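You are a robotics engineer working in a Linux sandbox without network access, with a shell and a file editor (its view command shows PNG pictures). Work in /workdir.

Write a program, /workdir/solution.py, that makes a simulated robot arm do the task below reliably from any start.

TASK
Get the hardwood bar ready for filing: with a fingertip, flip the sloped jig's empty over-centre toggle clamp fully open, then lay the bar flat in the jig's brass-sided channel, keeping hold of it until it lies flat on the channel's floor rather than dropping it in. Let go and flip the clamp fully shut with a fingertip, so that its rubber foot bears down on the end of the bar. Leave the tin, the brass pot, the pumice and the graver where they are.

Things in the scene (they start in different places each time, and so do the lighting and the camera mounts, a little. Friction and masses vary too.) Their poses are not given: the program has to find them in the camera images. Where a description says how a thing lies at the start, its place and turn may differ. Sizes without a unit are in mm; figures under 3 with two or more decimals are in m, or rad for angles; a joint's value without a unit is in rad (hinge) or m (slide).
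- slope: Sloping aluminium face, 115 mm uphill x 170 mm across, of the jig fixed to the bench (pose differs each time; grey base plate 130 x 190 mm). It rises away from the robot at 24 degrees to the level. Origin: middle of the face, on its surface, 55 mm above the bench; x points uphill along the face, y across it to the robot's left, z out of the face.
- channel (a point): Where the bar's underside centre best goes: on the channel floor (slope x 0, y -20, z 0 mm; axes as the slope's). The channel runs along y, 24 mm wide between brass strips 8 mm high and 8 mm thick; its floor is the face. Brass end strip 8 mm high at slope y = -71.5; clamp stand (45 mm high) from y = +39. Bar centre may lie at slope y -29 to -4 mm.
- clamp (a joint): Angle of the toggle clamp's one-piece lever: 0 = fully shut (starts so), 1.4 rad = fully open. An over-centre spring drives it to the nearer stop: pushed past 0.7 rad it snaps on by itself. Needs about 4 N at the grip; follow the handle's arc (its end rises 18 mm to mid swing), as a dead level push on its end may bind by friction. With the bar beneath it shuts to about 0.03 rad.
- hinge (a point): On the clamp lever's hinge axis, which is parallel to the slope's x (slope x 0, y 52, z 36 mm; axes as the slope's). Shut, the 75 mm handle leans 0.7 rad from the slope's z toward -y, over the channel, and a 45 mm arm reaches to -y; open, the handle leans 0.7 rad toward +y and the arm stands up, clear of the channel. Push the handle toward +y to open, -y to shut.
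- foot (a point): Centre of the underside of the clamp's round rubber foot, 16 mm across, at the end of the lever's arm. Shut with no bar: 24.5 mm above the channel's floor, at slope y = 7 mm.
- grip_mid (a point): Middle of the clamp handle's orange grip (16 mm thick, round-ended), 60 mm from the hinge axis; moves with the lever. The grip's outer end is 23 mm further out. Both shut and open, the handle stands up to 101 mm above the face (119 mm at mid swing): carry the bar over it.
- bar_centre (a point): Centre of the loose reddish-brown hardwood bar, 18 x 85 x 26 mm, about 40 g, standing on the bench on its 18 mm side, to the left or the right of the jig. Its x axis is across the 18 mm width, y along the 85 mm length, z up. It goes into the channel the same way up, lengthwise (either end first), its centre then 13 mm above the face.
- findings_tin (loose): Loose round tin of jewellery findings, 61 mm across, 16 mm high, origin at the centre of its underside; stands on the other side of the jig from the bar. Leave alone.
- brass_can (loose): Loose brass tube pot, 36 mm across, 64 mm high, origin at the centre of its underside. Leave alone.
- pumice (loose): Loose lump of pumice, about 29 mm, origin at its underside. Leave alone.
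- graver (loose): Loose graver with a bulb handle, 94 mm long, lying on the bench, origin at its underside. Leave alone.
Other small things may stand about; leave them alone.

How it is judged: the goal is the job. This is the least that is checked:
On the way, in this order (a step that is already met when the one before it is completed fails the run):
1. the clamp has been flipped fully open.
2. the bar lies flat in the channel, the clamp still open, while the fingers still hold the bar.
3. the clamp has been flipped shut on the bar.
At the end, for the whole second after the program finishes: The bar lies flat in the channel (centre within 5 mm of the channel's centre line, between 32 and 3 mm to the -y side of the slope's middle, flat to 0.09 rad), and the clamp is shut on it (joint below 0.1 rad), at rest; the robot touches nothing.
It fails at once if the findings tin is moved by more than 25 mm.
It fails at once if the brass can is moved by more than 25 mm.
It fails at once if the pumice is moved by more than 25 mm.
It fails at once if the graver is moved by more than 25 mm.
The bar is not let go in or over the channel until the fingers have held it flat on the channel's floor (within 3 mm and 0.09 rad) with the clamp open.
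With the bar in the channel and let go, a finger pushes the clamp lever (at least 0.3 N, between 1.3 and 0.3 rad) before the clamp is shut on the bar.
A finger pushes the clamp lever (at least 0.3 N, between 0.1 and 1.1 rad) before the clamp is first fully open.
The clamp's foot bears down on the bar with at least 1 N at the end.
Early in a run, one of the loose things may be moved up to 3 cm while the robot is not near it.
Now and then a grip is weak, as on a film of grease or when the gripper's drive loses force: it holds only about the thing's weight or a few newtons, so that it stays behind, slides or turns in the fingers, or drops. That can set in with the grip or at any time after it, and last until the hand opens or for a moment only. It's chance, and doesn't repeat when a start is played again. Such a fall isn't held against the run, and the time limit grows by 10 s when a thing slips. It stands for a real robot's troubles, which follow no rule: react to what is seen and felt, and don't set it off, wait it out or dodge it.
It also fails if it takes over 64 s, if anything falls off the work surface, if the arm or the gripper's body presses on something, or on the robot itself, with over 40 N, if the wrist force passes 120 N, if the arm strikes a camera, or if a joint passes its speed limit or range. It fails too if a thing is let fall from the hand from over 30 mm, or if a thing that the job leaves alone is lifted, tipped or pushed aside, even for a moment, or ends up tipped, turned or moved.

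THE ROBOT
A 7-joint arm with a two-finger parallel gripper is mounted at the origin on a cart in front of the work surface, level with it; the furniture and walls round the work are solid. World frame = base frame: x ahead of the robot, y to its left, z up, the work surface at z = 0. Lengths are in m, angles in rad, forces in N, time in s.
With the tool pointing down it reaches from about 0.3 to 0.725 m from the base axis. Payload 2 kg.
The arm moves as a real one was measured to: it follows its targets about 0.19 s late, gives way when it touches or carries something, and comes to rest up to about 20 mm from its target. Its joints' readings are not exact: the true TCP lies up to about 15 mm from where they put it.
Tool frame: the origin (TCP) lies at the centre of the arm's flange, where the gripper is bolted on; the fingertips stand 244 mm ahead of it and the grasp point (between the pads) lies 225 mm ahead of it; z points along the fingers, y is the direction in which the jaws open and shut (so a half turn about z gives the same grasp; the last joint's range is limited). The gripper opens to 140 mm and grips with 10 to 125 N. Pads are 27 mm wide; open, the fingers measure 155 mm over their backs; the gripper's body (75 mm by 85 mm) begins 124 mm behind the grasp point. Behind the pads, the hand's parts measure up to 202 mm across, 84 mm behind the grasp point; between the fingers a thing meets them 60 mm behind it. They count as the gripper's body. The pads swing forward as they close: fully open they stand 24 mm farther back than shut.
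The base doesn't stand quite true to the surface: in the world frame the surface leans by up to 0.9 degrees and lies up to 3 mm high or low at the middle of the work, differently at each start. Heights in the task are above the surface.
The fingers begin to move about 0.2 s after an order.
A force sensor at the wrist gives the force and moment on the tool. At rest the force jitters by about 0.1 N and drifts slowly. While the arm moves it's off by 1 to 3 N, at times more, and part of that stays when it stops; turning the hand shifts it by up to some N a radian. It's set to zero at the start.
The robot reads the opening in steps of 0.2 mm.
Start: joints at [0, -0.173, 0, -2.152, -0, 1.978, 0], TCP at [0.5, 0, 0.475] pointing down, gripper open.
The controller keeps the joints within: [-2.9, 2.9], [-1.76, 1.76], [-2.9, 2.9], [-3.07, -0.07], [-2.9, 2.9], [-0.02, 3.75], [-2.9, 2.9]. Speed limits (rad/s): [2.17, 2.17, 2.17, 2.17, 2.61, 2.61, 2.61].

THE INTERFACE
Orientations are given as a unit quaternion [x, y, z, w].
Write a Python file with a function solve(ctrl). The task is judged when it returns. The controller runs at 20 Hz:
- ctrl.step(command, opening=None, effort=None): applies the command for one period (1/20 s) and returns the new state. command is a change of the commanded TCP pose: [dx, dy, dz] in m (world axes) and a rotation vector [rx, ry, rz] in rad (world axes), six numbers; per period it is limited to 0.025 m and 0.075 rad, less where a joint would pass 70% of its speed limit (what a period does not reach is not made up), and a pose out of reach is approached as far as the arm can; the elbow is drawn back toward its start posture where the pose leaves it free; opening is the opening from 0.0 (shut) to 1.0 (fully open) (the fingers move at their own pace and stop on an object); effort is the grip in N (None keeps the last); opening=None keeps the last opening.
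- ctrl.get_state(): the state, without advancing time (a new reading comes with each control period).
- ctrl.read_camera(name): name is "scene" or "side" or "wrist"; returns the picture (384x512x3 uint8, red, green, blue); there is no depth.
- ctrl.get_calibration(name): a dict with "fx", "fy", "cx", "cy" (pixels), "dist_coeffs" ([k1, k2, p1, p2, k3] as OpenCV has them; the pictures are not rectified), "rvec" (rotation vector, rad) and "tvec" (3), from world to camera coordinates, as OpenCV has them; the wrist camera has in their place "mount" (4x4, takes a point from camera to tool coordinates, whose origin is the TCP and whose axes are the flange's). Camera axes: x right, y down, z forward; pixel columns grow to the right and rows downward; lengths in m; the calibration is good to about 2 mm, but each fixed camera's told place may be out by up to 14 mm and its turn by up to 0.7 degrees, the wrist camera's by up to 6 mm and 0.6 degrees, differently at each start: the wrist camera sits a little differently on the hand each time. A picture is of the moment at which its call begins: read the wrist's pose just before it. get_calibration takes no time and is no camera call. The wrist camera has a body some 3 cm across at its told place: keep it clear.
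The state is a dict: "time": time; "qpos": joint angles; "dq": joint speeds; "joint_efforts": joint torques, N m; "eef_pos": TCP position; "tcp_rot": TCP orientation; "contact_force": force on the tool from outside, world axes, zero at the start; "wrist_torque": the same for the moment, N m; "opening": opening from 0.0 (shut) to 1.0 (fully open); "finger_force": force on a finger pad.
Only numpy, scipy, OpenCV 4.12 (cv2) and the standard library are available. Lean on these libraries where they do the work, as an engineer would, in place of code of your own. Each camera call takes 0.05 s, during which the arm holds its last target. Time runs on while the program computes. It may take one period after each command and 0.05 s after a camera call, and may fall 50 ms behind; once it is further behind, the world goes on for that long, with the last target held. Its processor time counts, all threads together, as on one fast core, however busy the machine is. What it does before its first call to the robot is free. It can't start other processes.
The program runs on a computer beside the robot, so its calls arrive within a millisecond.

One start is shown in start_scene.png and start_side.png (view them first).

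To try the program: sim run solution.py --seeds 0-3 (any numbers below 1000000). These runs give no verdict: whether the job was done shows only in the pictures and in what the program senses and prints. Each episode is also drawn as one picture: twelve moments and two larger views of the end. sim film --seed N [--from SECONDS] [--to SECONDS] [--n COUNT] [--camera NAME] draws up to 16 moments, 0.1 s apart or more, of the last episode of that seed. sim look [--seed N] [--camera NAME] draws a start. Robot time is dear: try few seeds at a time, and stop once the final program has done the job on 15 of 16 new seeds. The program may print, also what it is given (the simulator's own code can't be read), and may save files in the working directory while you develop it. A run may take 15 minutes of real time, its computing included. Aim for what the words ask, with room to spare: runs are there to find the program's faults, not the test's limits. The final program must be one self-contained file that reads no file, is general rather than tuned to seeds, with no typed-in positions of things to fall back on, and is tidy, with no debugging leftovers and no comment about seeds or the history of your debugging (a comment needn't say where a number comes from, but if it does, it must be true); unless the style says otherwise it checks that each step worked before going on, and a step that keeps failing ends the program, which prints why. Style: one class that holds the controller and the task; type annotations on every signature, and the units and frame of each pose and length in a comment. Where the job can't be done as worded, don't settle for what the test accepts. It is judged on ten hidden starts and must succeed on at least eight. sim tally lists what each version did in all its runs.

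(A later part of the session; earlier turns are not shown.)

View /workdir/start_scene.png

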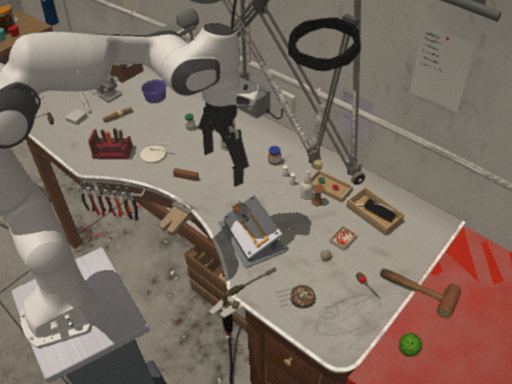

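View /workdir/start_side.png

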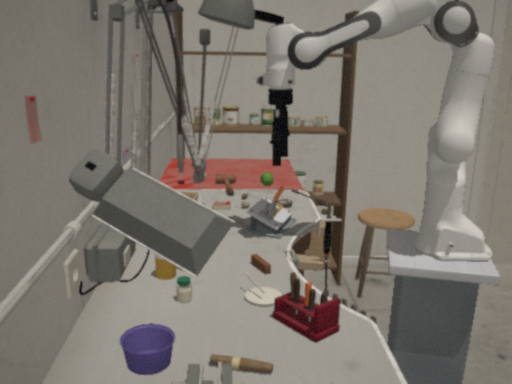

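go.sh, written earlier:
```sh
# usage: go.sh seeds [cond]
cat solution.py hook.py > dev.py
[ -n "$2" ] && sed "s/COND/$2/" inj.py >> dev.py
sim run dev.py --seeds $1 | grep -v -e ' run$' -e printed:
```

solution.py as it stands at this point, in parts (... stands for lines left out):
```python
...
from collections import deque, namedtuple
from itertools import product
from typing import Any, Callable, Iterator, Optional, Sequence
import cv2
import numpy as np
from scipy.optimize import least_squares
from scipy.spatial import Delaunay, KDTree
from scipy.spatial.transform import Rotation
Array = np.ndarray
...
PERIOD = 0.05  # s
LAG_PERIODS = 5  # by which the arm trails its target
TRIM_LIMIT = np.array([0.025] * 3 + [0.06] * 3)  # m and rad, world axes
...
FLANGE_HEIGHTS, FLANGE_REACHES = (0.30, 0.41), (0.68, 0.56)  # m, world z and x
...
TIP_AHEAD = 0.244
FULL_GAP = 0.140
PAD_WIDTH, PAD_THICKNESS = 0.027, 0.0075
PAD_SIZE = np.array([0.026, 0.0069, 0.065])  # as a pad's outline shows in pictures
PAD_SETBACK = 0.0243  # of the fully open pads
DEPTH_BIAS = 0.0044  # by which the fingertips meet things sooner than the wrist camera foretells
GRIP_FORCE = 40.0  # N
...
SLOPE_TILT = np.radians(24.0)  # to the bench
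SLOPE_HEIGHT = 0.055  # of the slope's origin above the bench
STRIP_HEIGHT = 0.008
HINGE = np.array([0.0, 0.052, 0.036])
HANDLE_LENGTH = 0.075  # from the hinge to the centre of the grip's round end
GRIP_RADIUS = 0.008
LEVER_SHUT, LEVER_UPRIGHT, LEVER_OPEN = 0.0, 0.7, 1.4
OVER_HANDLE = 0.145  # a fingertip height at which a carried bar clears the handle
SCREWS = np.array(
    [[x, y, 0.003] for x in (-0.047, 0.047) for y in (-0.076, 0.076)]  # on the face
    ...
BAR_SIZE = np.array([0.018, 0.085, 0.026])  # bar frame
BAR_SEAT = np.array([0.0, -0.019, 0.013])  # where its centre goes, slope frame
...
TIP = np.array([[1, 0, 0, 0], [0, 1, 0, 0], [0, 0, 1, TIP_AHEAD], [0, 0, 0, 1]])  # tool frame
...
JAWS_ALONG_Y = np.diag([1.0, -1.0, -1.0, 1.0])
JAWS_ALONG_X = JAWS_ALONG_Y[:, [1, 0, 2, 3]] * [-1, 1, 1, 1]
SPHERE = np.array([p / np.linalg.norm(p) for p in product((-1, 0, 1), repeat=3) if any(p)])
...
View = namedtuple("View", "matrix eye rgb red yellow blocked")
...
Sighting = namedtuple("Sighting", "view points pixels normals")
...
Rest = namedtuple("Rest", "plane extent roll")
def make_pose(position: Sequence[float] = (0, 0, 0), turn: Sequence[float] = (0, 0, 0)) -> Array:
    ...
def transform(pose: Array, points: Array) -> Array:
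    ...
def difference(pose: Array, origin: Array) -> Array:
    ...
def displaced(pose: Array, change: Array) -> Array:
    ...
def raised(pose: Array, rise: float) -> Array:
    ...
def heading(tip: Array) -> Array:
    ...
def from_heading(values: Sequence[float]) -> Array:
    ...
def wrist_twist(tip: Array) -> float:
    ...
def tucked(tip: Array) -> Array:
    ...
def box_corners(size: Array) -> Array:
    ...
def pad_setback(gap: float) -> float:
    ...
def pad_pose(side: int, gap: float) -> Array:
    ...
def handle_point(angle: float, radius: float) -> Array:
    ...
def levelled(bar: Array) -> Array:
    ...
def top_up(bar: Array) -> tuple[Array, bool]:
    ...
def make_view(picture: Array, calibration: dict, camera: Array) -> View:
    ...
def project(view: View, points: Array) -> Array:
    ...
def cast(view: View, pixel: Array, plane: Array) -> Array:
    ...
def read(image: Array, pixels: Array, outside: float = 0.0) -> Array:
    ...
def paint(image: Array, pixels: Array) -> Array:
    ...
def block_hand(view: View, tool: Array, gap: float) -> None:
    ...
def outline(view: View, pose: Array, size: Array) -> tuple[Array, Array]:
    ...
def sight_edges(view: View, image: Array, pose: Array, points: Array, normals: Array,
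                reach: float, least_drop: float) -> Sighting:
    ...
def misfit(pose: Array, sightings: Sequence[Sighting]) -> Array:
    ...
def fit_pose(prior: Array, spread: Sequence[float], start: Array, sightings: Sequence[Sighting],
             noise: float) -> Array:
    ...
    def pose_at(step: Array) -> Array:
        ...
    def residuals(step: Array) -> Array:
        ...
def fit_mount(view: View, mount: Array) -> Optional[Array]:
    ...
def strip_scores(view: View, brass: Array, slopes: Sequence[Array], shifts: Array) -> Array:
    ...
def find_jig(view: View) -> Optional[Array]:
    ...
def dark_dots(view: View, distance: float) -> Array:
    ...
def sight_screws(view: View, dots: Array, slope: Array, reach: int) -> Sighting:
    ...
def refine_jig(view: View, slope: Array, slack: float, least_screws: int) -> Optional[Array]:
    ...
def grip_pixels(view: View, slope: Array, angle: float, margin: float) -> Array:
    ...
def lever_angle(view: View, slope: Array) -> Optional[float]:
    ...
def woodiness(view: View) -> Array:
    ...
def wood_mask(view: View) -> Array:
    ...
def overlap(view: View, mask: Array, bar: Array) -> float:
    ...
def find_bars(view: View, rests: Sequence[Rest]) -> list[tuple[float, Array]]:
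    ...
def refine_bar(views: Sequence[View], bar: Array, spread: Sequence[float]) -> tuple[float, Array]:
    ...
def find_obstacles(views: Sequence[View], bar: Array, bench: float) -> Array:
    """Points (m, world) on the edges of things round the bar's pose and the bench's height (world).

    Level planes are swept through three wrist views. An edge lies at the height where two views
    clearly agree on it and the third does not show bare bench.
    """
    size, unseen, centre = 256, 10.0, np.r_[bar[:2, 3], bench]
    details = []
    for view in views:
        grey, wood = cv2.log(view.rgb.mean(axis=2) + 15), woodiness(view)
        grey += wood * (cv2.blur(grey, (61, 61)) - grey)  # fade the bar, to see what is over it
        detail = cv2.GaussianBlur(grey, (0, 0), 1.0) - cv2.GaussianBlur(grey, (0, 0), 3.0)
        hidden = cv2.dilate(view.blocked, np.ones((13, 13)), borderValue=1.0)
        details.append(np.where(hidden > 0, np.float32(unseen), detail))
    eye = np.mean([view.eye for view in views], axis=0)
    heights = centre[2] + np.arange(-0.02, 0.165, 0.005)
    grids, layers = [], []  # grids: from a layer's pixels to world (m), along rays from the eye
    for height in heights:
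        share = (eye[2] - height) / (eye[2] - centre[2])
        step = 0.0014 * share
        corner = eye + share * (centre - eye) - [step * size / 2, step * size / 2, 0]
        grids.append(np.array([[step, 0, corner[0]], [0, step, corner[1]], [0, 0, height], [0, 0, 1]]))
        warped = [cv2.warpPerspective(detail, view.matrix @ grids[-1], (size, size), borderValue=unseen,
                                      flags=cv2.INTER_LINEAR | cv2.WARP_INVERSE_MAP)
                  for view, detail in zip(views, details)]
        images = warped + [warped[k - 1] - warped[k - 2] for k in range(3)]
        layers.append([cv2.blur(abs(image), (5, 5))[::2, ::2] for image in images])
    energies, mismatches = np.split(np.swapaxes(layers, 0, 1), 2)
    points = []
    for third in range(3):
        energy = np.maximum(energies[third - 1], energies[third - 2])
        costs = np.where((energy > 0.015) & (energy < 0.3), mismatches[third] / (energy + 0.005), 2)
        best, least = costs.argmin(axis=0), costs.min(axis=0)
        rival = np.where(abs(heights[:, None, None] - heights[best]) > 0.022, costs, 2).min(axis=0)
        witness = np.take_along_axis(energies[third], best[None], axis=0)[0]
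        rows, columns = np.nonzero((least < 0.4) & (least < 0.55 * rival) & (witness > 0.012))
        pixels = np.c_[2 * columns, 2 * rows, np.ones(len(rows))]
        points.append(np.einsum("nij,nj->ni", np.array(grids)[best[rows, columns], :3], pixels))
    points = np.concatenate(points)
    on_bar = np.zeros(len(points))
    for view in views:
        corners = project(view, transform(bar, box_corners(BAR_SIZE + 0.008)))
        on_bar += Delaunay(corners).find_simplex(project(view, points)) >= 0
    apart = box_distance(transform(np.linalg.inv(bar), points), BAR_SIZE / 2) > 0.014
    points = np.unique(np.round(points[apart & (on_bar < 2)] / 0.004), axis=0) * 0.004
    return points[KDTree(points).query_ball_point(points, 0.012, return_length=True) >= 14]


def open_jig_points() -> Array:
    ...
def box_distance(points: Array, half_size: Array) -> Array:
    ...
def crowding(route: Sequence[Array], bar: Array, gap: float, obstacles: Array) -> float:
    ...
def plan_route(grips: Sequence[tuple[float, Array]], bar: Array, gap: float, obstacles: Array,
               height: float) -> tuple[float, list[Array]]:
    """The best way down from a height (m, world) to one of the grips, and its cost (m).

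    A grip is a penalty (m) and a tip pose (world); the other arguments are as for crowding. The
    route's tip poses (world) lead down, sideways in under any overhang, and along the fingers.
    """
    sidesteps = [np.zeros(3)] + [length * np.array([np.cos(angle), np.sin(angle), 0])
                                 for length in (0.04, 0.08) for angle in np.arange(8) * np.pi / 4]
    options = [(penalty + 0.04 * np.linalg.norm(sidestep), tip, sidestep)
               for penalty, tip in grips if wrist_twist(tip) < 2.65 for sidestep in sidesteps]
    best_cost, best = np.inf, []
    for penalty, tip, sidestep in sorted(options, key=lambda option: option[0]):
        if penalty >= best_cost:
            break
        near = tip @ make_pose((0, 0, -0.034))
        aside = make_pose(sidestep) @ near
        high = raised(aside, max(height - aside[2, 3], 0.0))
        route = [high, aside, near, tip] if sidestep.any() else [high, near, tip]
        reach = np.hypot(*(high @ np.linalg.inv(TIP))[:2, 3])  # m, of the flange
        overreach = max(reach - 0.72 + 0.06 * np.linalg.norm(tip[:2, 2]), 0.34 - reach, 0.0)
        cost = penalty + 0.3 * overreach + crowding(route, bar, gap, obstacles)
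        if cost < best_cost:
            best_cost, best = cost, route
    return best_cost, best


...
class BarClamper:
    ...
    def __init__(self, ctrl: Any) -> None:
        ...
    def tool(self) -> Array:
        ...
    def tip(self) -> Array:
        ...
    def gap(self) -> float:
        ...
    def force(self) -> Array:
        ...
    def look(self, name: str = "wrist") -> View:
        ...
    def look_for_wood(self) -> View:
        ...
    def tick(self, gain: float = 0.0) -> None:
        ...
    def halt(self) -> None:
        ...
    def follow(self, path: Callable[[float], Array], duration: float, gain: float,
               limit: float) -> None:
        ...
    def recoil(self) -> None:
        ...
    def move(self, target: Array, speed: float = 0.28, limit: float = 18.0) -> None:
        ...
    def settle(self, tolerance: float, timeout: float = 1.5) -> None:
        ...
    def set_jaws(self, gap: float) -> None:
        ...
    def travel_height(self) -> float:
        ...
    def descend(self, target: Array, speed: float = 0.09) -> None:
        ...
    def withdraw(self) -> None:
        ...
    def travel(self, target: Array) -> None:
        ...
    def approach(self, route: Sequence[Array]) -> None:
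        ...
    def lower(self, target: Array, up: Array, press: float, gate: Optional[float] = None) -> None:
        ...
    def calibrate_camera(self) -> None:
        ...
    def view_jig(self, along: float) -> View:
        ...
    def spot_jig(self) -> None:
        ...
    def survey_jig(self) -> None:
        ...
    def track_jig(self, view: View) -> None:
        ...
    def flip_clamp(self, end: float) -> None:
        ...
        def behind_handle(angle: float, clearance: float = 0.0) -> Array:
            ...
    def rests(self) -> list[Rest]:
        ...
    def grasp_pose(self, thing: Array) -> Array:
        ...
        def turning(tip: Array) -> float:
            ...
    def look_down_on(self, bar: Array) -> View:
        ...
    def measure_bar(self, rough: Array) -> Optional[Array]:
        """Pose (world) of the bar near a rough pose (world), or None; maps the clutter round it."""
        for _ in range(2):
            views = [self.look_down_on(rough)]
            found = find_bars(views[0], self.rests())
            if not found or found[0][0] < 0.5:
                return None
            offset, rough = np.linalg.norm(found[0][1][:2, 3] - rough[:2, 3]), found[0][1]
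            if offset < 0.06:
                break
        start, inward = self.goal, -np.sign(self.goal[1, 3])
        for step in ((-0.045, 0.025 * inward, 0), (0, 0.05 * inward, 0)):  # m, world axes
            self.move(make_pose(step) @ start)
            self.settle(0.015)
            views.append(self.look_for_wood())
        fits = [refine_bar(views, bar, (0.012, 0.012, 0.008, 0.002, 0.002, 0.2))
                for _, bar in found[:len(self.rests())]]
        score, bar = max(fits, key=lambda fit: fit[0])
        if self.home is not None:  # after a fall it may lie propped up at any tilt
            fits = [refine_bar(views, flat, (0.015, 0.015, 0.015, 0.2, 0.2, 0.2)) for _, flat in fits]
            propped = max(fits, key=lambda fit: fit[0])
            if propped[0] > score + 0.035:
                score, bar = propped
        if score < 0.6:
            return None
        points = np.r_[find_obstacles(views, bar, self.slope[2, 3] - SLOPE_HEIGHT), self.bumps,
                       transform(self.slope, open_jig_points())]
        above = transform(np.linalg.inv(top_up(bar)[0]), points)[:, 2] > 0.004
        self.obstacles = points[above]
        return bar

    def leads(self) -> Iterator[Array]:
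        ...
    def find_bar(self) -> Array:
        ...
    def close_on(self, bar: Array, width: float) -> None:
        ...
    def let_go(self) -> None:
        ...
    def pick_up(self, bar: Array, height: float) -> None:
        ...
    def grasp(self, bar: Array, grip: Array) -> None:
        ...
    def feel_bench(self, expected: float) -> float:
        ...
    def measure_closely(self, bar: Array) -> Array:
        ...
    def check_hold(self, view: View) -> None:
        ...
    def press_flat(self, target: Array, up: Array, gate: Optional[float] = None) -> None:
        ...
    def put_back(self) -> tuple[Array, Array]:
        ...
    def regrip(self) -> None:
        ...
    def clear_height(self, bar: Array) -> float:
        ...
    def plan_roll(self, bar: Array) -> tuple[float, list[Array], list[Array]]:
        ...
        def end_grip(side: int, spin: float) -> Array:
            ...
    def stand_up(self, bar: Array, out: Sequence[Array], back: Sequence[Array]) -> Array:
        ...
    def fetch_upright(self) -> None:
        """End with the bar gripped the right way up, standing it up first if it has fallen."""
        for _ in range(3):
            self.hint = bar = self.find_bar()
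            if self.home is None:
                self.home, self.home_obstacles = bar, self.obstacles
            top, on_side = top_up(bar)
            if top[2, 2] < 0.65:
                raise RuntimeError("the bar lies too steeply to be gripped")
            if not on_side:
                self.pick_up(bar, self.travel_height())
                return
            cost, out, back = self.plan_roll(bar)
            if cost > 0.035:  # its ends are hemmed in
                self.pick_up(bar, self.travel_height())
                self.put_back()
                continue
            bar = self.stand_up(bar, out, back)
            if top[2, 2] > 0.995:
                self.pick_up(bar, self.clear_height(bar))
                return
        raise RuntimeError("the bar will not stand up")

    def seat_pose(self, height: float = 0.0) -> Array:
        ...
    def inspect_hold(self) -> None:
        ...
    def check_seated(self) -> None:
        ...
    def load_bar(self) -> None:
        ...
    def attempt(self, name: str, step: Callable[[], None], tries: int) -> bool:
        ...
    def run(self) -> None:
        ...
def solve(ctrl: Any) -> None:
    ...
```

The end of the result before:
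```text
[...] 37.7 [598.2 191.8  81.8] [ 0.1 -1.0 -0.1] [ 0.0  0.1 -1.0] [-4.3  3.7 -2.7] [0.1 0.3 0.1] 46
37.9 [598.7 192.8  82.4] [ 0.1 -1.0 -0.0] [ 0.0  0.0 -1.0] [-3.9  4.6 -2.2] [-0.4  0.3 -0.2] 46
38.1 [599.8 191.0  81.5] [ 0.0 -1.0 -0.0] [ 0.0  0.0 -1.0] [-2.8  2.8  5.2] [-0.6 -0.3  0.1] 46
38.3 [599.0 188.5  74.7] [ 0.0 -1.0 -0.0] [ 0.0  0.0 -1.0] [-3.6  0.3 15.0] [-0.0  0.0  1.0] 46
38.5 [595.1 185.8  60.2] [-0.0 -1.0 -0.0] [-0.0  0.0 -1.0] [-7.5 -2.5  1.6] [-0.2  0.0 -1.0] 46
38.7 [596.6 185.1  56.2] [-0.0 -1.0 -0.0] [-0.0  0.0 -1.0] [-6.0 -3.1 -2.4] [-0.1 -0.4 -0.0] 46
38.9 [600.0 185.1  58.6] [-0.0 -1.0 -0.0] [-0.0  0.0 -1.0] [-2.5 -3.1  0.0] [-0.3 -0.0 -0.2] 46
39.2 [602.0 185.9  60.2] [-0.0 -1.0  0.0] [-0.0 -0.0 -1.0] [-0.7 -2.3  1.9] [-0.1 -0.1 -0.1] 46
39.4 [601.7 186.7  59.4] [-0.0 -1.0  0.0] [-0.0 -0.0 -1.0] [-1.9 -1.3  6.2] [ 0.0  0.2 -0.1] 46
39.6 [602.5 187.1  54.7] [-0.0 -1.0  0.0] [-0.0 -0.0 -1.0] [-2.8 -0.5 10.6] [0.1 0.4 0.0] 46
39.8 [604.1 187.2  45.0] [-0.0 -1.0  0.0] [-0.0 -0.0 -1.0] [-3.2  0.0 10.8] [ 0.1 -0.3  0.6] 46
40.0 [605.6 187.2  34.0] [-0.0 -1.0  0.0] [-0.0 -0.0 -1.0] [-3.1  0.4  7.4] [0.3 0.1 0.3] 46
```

```bash
cd /workdir && cat > obs3.py <<'EOF'
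import sys,pickle,time
from solution import *
np.set_printoptions(precision=1,suppress=True,linewidth=170,floatmode='fixed')
def tool(s): return make_pose(s['eef_pos'],Rotation.from_quat(s['tcp_rot']).as_rotvec())
def load(key,t):
    cal,log,pics=pickle.load(open('d/r_%s.pkl'%key,'rb'))
    P=[p for p in pics if p[0]=='wrist' and p[1]['time']<t+.1][-3:];V=[]
    for n,s,im,M,J,H in P:
        T=tool(s)@make_pose((0,0,-DEPTH_BIAS));v=make_view(im,cal['wrist'],T@M);block_hand(v,T,s['opening']*.14)
        paint(v.blocked,grip_pixels(v,J,1.4,.005));V.append(v)
    bench=make_pose((.5,0,J[2,3]-.055))
    rests=[Rest(bench@make_pose((0,0,h/2)),(.2,.55),r) for h,r in ((.026,0),(.018,np.pi/2))]
    b=max((refine_bar(V,b,(0.012,0.012,0.008,0.002,0.002,0.2)) for _,b in find_bars(V[0],rests)[:2]),key=lambda f:f[0])[1]
    return V,b,J
if __name__=='__main__':
  rows=[]
  for a in sys.argv[1:]:
    key,t=a.split(':');V,b,J=load(key,float(t))
    t0=time.time();P=find_obstacles(V,b,J[2,3]-.055);print(a,len(P),time.time()-t0)
    P=P[P[:,2]>b[2,3]+.004];row=[]
    for v in V:
        im=cv2.resize(np.clip(v.rgb,0,255).astype(np.uint8)[:,:,::-1],None,fx=1.3,fy=1.3)
        for p,u in zip(P,project(v,P)):
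            c=cv2.applyColorMap(np.uint8([[np.clip((p[2]-b[2,3]+.013)/.12,0,1)*255]]),cv2.COLORMAP_JET)[0,0].tolist()
            cv2.circle(im,tuple((u*1.3).astype(int)),1,c,-1)
        row.append(im)
    rows.append(np.hstack(row))
  cv2.imwrite('m2.png',np.vstack(rows))
EOF
python3 obs3.py 7459:23.1 1793:22.2 9636:22.5
```

View /workdir/m2.png

```text
7459:23.1 772 0.38910412788391113
1793:22.2 1773 0.2254047393798828
9636:22.5 2556 0.4351053237915039
```

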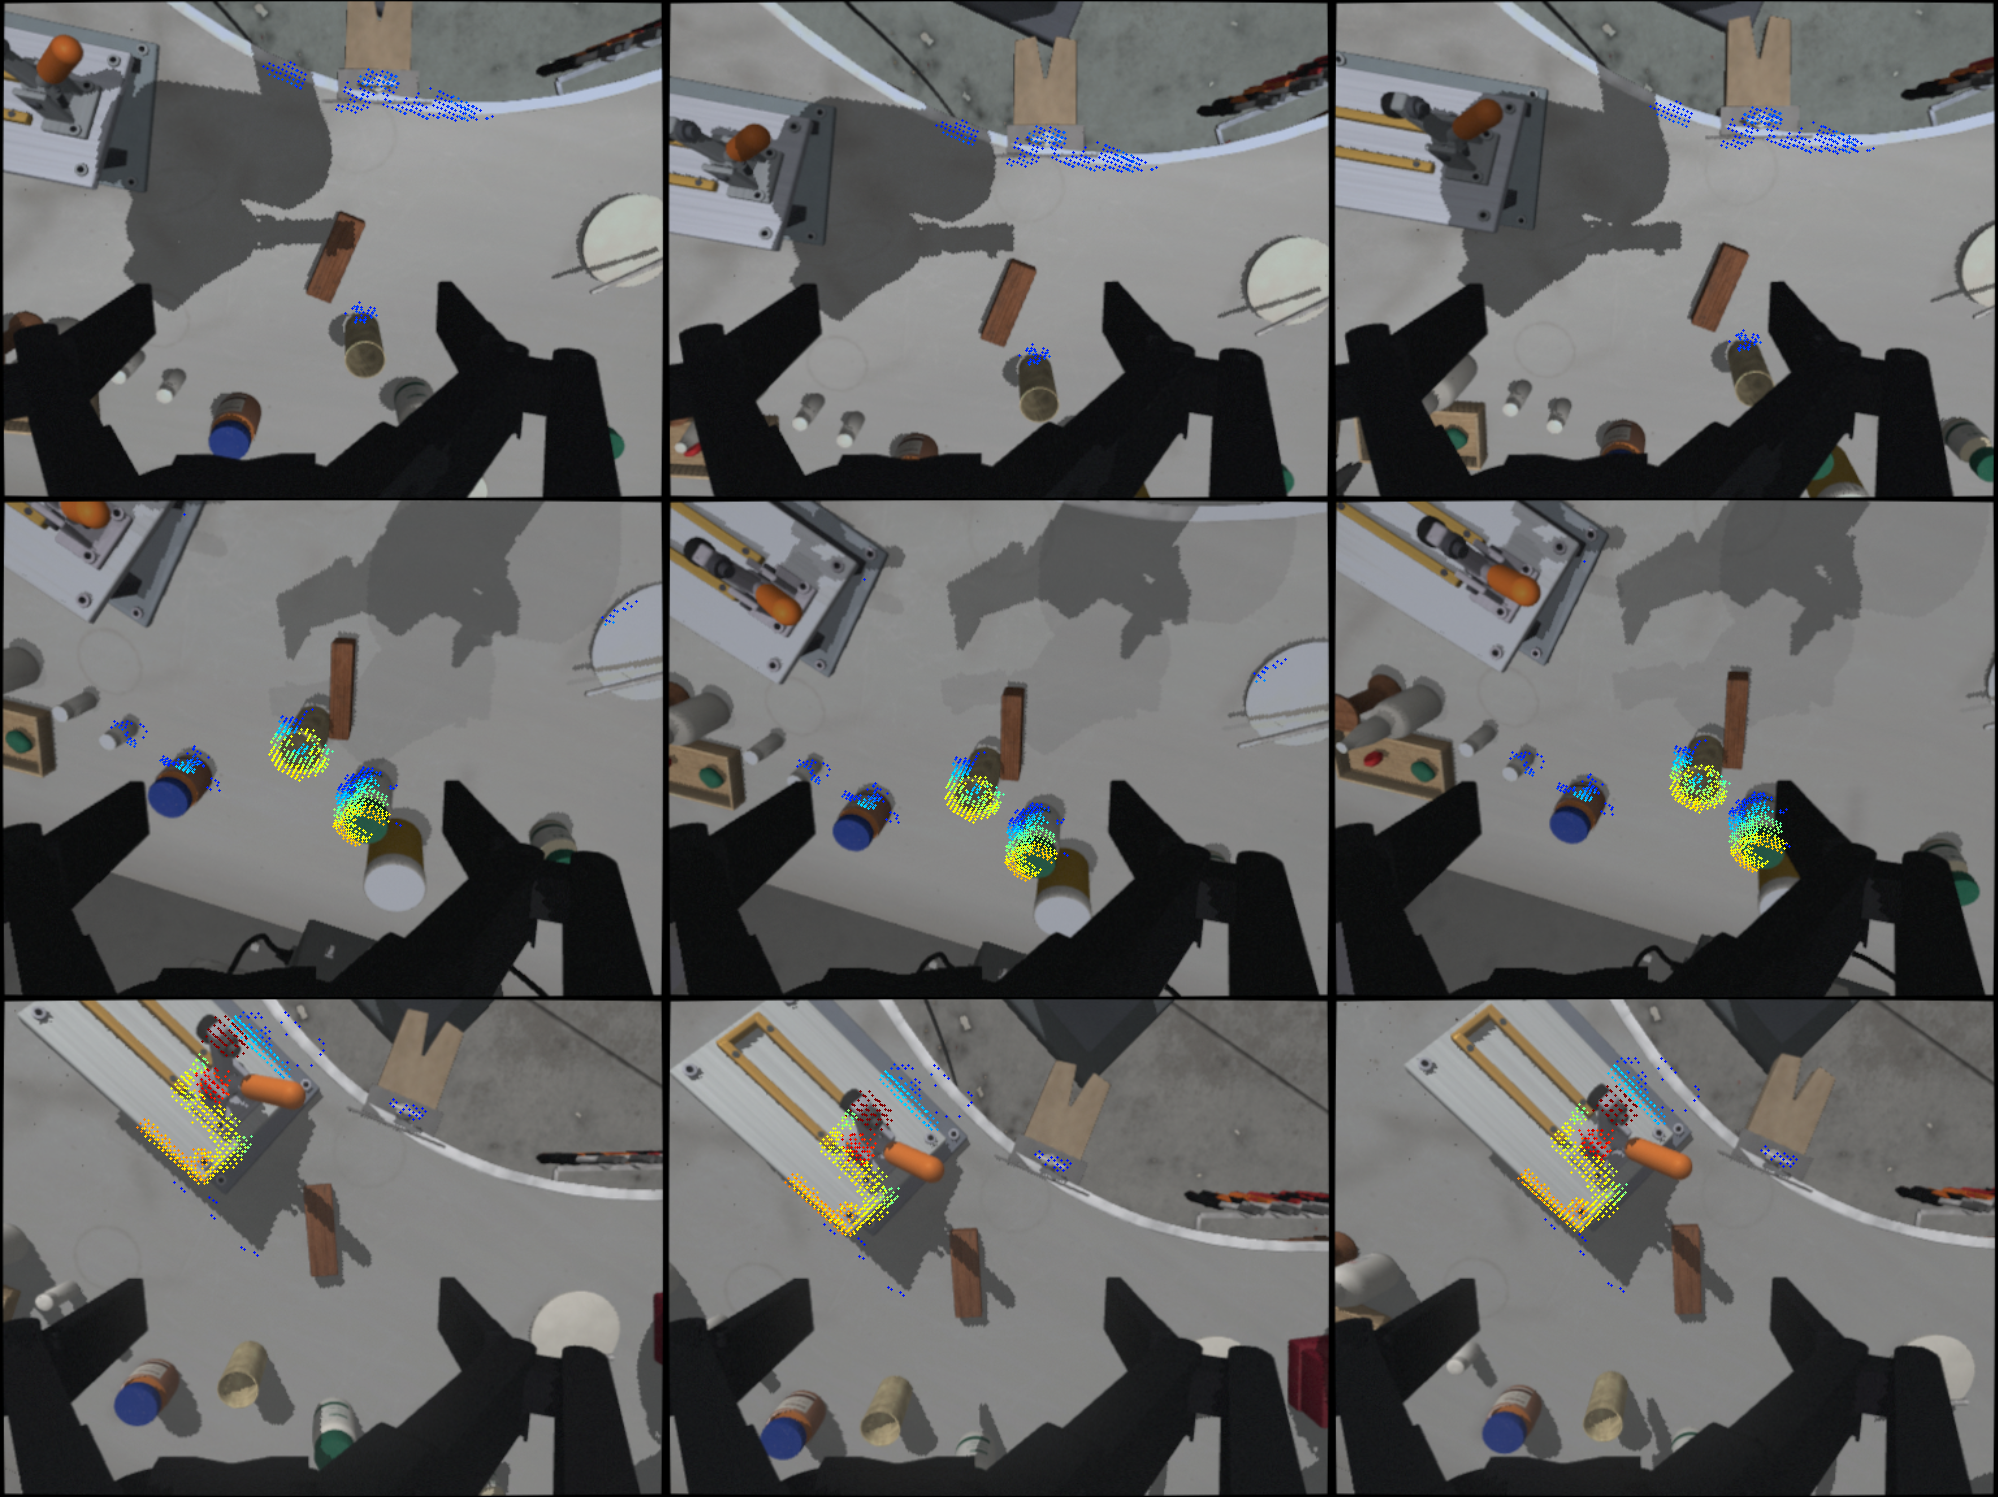

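```bash
cd /workdir && cat > obs4.py <<'EOF'
from obs3 import *
import inspect,solution
src=inspect.getsource(find_obstacles).replace("    points = []\n    for third","    global D;D=(energies,mismatches,heights,grids,details)\n    points = []\n    for third")
exec(src)
V,b,J=load('7459',23.1);P=find_obstacles(V,b,J[2,3]-.055)
E,M,H,G,det=D
print(b[:3,3],[v.eye for v in V])
k=np.argmin(abs(H-.073));print(H[k])
rows=[]
for kk in (k-2,k,k+2):
  w=[cv2.warpPerspective(np.clip(v.rgb,0,255).astype(np.uint8)[:,:,::-1].copy(),v.matrix@G[kk],(256,256),flags=cv2.INTER_LINEAR|cv2.WARP_INVERSE_MAP) for v in V]
  g=np.dstack([x[...,1] for x in w])
  rows.append(cv2.resize(np.hstack(w+[g]),None,fx=1.8,fy=1.8))
cv2.imwrite('m2.png',np.vstack(rows))
EOF
python3 obs4.py
```

View /workdir/m2.png

```text
[0.6 0.2 0.0] [array([0.5, 0.1, 0.4]), array([0.4, 0.1, 0.4]), array([0.5, 0.1, 0.4])]
0.07437810206656623
```

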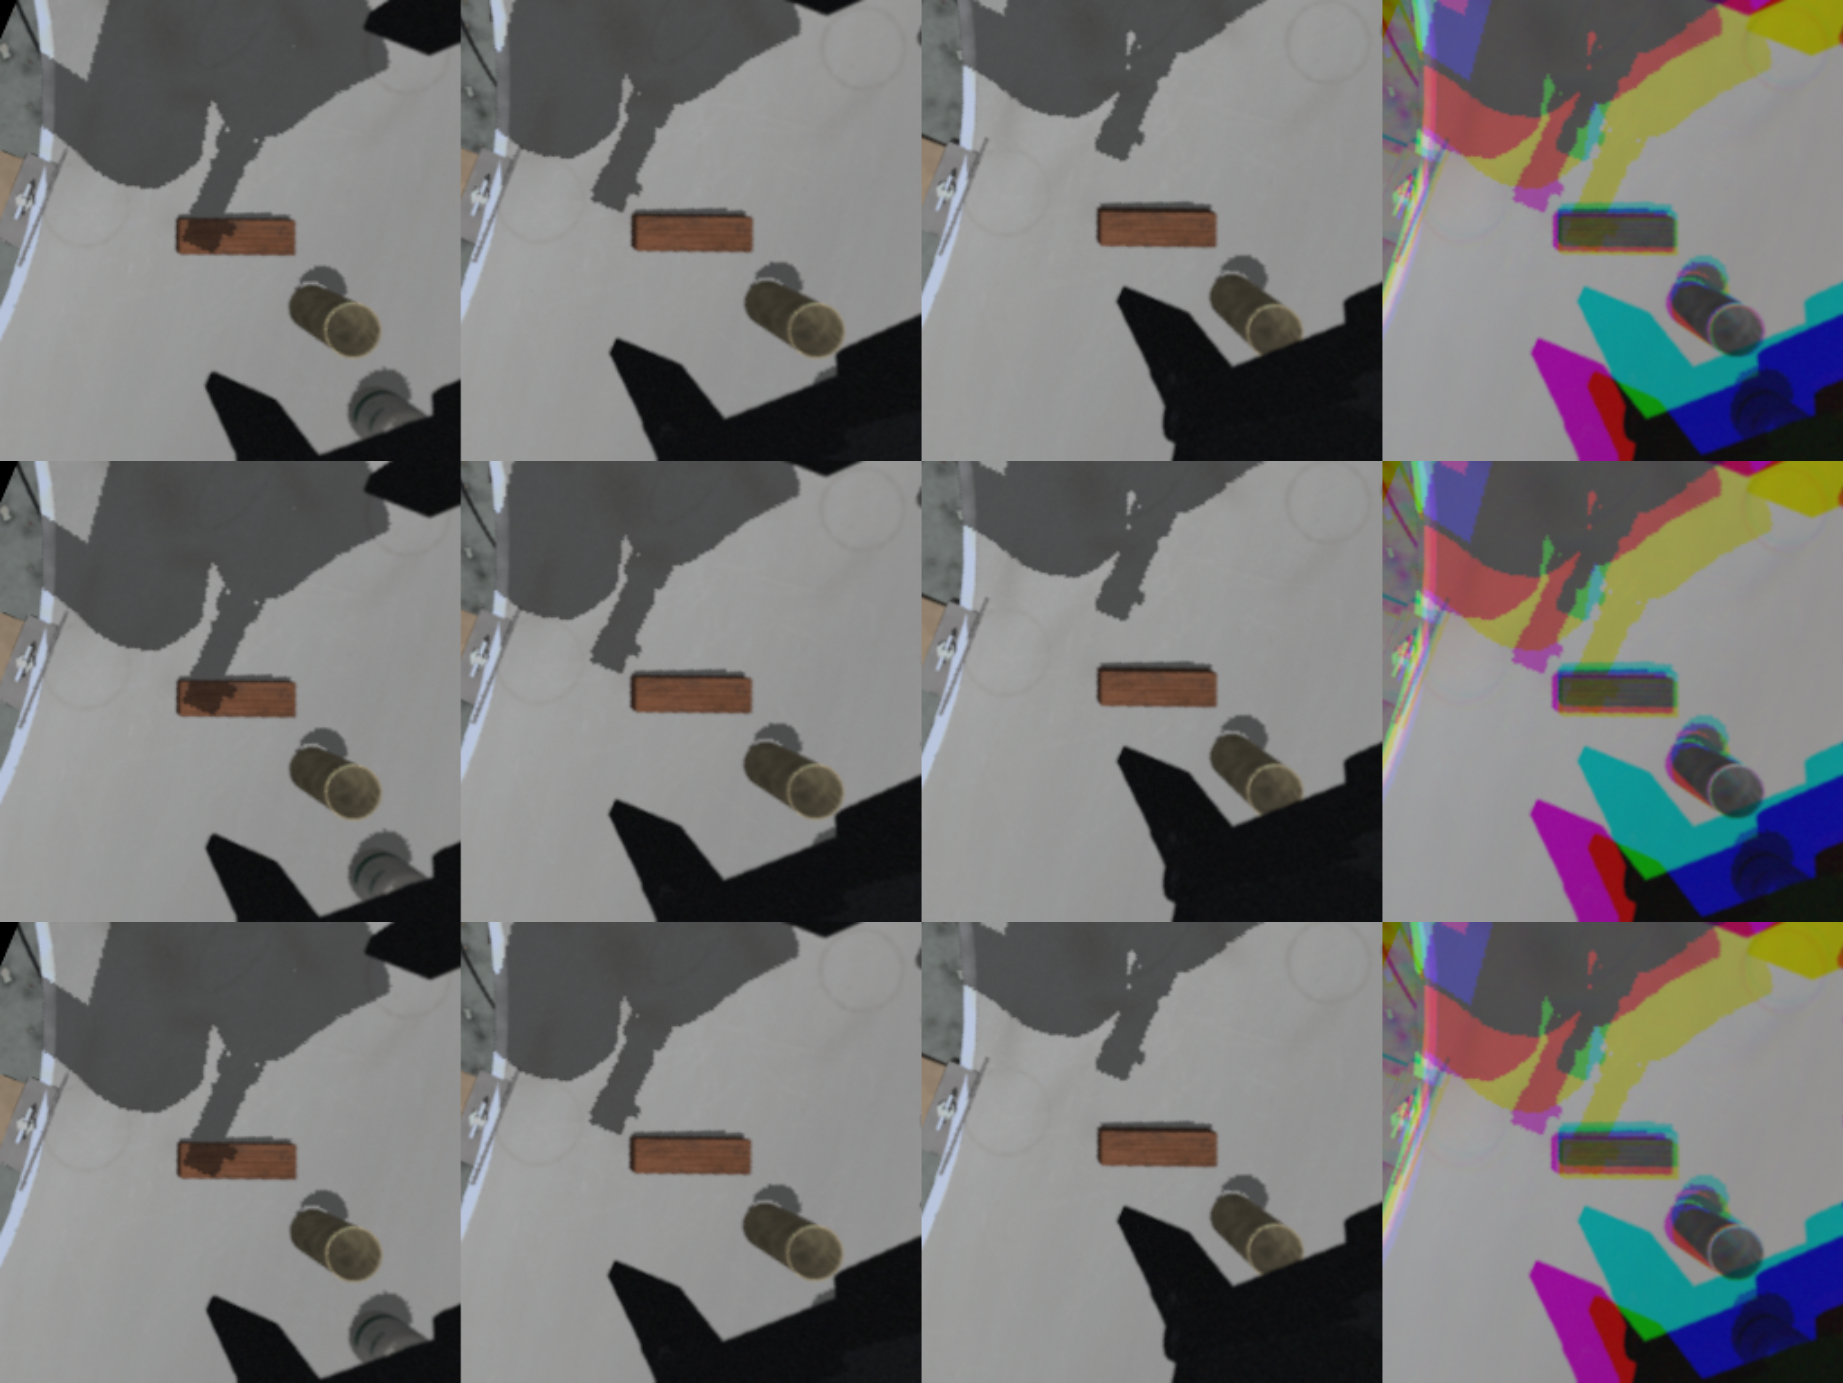

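```bash
cd /workdir && cat > p.py <<'EOF'
s=open('solution.py').read()
def rep(a,b,n=1):
    global s
    assert s.count(a)==n,(a,s.count(a)); s=s.replace(a,b)
rep('''        hidden = cv2.dilate(view.blocked, np.ones((13, 13)), borderValue=1.0)
''','''        black_hand = view.blocked * (view.rgb.max(axis=2) < 40)
        hidden = cv2.dilate(black_hand, np.ones((11, 11)), borderValue=1.0)
''')
rep('''self.slope[2, 3] - SLOPE_HEIGHT), self.bumps,
                       transform''','''self.slope[2, 3] - SLOPE_HEIGHT), self.bumps,
                       self.home_obstacles, transform''')
open('solution.py','w').write(s)
EOF
python3 p.py; python3 obs3.py 7459:23.1 7459:11.7 6471:9.9 1424:10.6
```

View /workdir/m2.png

```text
7459:23.1 1222 1.763895034790039
7459:11.7 1299 0.5000777244567871
6471:9.9 3363 0.6173412799835205
1424:10.6 2576 0.693108320236206
```

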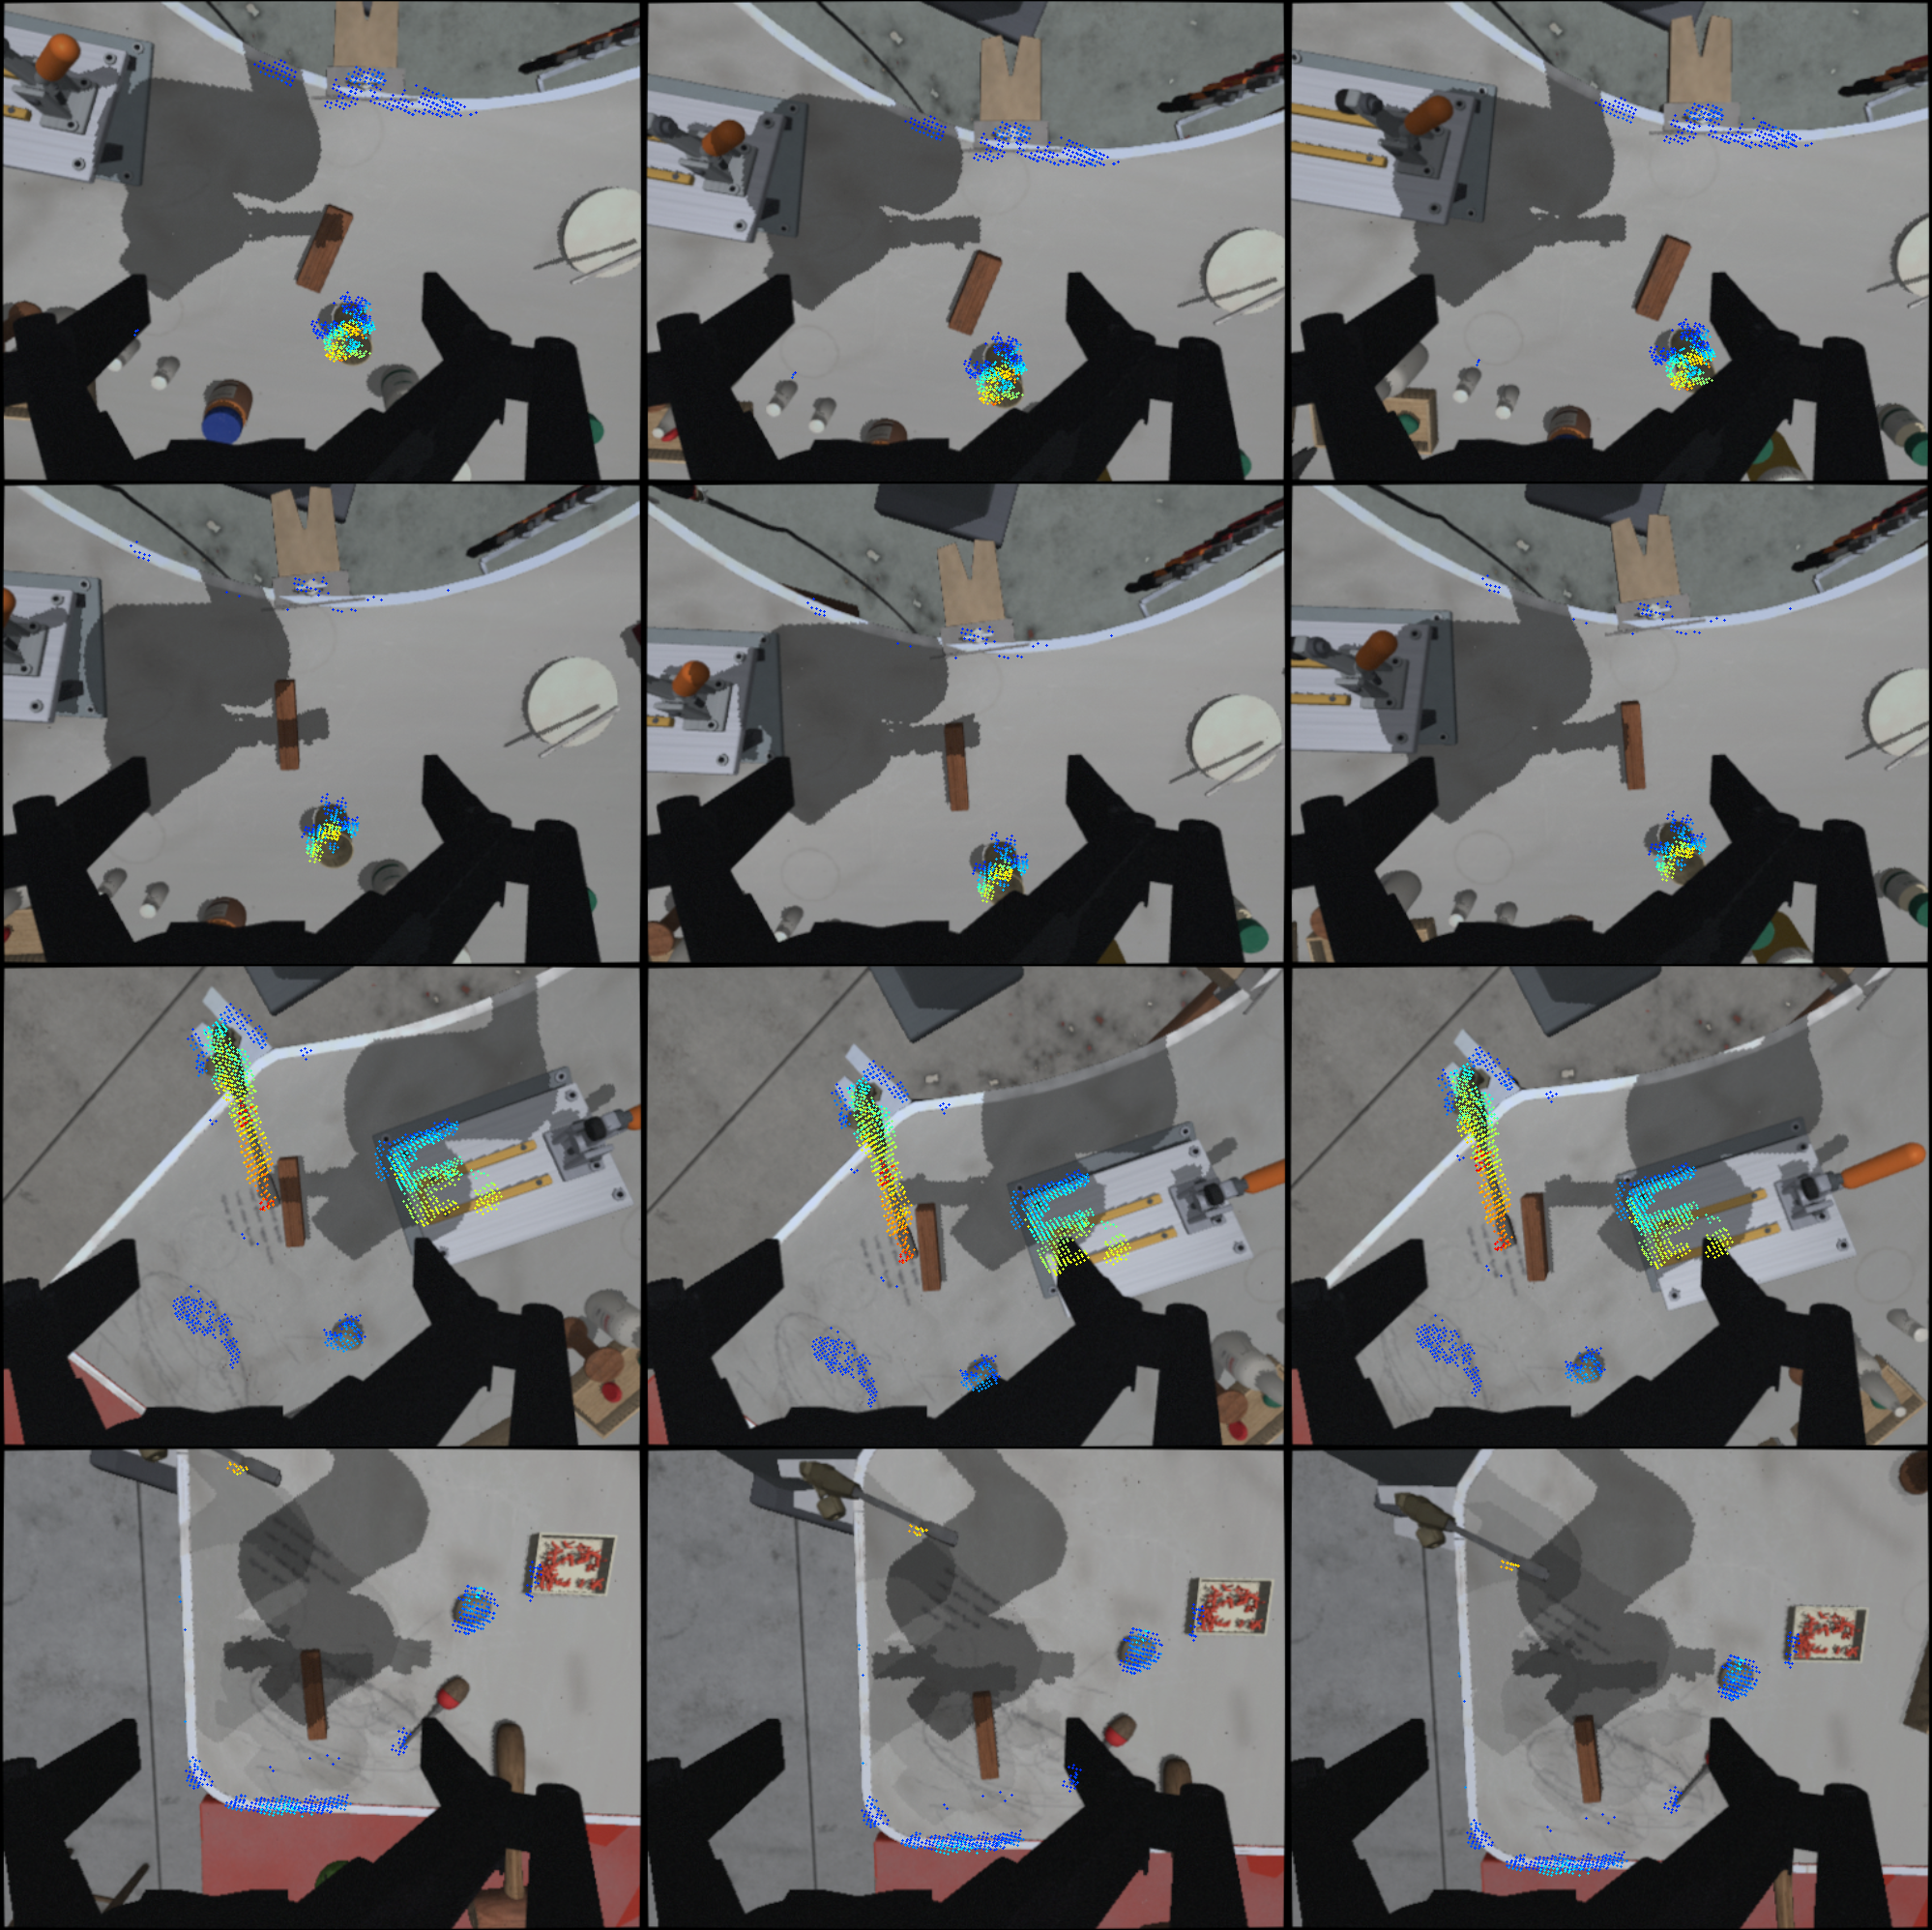

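```bash
cd /workdir && cat > p.py <<'EOF'
s=open('solution.py').read()
def rep(a,b,n=1):
    global s
    assert s.count(a)==n,(a,s.count(a)); s=s.replace(a,b)
rep('''    details = []
    for view in views:
        grey, wood = cv2.log(view.rgb.mean(axis=2) + 15), woodiness(view)
''','''    round_bar = transform(bar, box_corners(BAR_SIZE + 0.008))
    details = []
    for view in views:
        grey = cv2.log(view.rgb.mean(axis=2) + 15)
        wood = woodiness(view) * paint(np.zeros_like(grey), project(view, round_bar))
''')
rep('''    on_bar = np.zeros(len(points))
    for view in views:
        corners = project(view, transform(bar, box_corners(BAR_SIZE + 0.008)))
        on_bar += Delaunay(corners).find_simplex(project(view, points)) >= 0
''','''    on_bar = sum(Delaunay(project(view, round_bar)).find_simplex(project(view, points)) >= 0
                 for view in views)
''')
rep('''        cost = penalty + 0.3 * overreach + crowding(route, bar, gap, obstacles)
''','''        shortfall = crowding(route, bar, gap, obstacles)
        cost = penalty + 0.3 * overreach + shortfall * (1 + shortfall / 0.014)
''')
rep('if cost > 0.035:','if cost > 0.045:')
open('solution.py','w').write(s)
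EOF
python3 p.py; sh go.sh 35 't[2]>.16'; sim tally | tail -2
cat solution.py hook.py > dev.py; cat >> dev.py <<'EOF'
_ch=BarClamper.check_hold;_N=[0]
def _c(s,v):
    _N[0]+=1;_ch(s,v)
    if _N[0]==3: raise RuntimeError('forced')
BarClamper.check_hold=_c
EOF
sim run dev.py --seeds 139 | grep -v -e ' run$' -e printed:; sim tally | tail -2
```

```text
seed 35: stopped at 74.00 s: out of time (74.0 s, 5.26 s of it while the program computed)
  peaks (forces smoothed over 0.04 s; joint_speed as a share of its limit): {'wrist_N': 14.23, 'joint_speed': 0.51}
    19.5 s, lay the bar in the channel: the bar slipped out of the fingers
    32.1 s, lay the bar in the channel: the bar slipped out of the fingers
    saved 7459 ['8.4 lever 1.45', '11.6 plan cost 0.0 crowd 0.0 n=534 legs 3 tip in bar [ 0.0  0.0 -0.0] tilt 0 twist 0.0', '17.0 lowered [ 0.1 -0.1 14.4 -0.4  0.5  1.4]', '17.0 felt 0.4', '22.9 plan cost 0.0 crowd 0.0 n=1121 legs 3 tip in bar [-0.0  0.0  0.0] tilt 0 twist 0.1', '28.3 lowered [ 0.0  1.8 15.1 -0.3  0.6  2.7]', '28.3 felt -0.2', '34.6 plan cost 85.3 crowd 28.0 n=1835 legs 3 tip in bar [2.9 0.0 2.3] tilt 39 twist 0.9', '34.6 plan cost 15.0 crowd 4.5 n=1835 legs 3 tip in bar [ 0.0 -2.3 -2.9] tilt 41 twist 2.4', '34.6 plan cost 89.0 crowd 28.0 n=1835 legs 3 tip in bar [2.9 0.0 2.3] tilt 39 twist 2.3', '34.6 plan cost 15.0 crowd 4.5 n=1835 legs 3 tip in bar [ 0.0 -2.3 -2.9] tilt 41 twist 0.7', '34.6 plan cost 80.4 crowd 26.4 n=1835 legs 4 tip in bar [ 2.9 -0.0 -2.3] tilt 39 twist 0.9', '34.6 plan cost 15.0 crowd 4.5 n=1835 legs 3 tip in bar [ 0.0 -2.3 -2.9] tilt 41 twist 0.7', '34.6 plan cost 84.2 crowd 26.4 n=1835 legs 4 tip in bar [ 2.9 -0.0 -2.3] tilt 39 twist 2.3', '34.6 plan cost 21.3 crowd 4.5 n=1835 legs 3 tip in bar [ 0.0 -2.3 -2.9] tilt 41 twist 2.4', '34.6 plan cost 0.0 crowd 0.0 n=1835 legs 3 tip in bar [-2.0  0.0 -0.0] tilt 2 twist 0.7', '43.6 lowered [ 1.2 -1.2 13.8  0.8 -0.0 -0.6]', '43.6 felt -0.2', '47.3 plan cost 0.8 crowd 0.0 n=534 legs 3 tip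 in bar [-0.0 -0.6  2.1] tilt 0 twist 0.0', '52.8 lowered [ 0.4 -0.1 -2.6  0.2  1.1 -0.1]', '53.7 lowered [ 0.3 -0.2 -2.4 -0.2  1.8 -0.1]', '57.8 plan cost 56.3 crowd 21.2 n=1230 legs 3 tip in bar [ 2.9 -0.0  2.3] tilt 39 twist 1.6', '57.8 plan cost 5.9 crowd 0.0 n=534 legs 3 tip in bar [-1.7 -1.7 -2.9] tilt 39 twist 2.4', '57.8 plan cost 56.5 crowd 21.2 n=1230 legs 3 tip in bar [ 2.9 -0.0  2.3] tilt 39 twist 1.6', '57.8 plan cost 5.9 crowd 0.0 n=534 legs 3 tip in bar [-1.7 -1.7 -2.9] tilt 39 twist 0.8', '57.8 plan cost 87.2 crowd 28.0 n=1230 legs 3 tip in bar [ 2.9  0.0 -2.3] tilt 41 twist 1.7', '57.8 plan cost 0.1 crowd 0.0 n=534 legs 3 tip in bar [ 2.3 -0.0 -2.9] tilt 39 twist 1.6', '57.8 plan cost 87.0 crowd 28.0 n=1230 legs 3 tip in bar [ 2.9  0.0 -2.3] tilt 41 twist 1.5', '57.8 plan cost 0.1 crowd 0.0 n=534 legs 3 tip in bar [ 2.3 -0.0 -2.9] tilt 39 twist 1.6', '57.8 plan cost 2.6 crowd 2.3 n=1230 legs 3 tip in bar [-2.0  0.0  0.0] tilt 8 twist 0.0', '66.4 plan cost 0.0 crowd 0.0 n=534 legs 3 tip in bar [ 0.0 -0.6  2.0] tilt 0 twist 0.0', '71.1 lowered [ 0.8 -0.0 -9.5 -0.2  2.3 -0.6]', '72.3 lowered [ 1.9 -0.2 -6.9  0.2  6.4 -0.4]']
seed 35 drawn, picture: /workdir/pics/film_34_35.png
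version 13, dev.py: 1 runs, on seeds 35; peak wrist force 14 N, highest fall 115 mm, largest shift of a thing to be left alone 0 mm
The program as it stands hasn't run.
seed 139: ran (64.6 s, 1.55 s of it while the program computed)
  peaks (forces smoothed over 0.04 s; joint_speed as a share of its limit): {'wrist_N': 11.09, 'joint_speed': 0.71}
    18.7 s, lay the bar in the channel: the bar is not in sight
    38.6 s, lay the bar in the channel: forced
    45.4 s, lay the bar in the channel: the hand met something on its way
    61.2 s, lay the bar in the channel: the bar has shifted in the fingers
    63.3 s, lay the bar in the channel: the bar slipped out of the fingers
    Giving up: could not lay the bar in the channel.
    saved 2443 ['6.9 lever 1.45', '22.1 plan cost 13.1 crowd 0.0 n=1141 legs 4 tip in bar [ -0.0 -12.0   4.9] tilt 24 twist 1.9', '29.2 lowered [-0.4  1.0  5.8 -1.0 -2.7 -0.5]', '29.2 felt 9.0', '38.6 plan cost 4.8 crowd 0.0 n=1141 legs 4 tip in bar [  0.4 -11.1   6.0] tilt 24 twist 1.9', '45.4 plan cost 1.6 crowd 0.0 n=1141 legs 4 tip in bar [  0.4 -11.1   6.0] tilt 24 twist 1.9', '51.7 lowered [-0.7  0.7  0.3 -2.3 -1.3  0.6]', '52.6 lowered [ -4.2   4.5   1.9 -12.6  -7.5   1.3]', '57.1 lowered [-0.2 -0.5 16.7  2.6 -1.9 -0.4]', '57.1 felt -0.5', '61.2 plan cost 5.8 crowd 4.4 n=1141 legs 3 tip in bar [  0.4 -20.1   6.6] tilt 24 twist 1.9']
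seed 139 drawn, picture: /workdir/pics/film_35_139.png
version 14, dev.py: 1 runs, on seeds 139; peak wrist force 11 N, highest fall 21 mm, largest shift of a thing to be left alone 0 mm
The program as it stands hasn't run.
```

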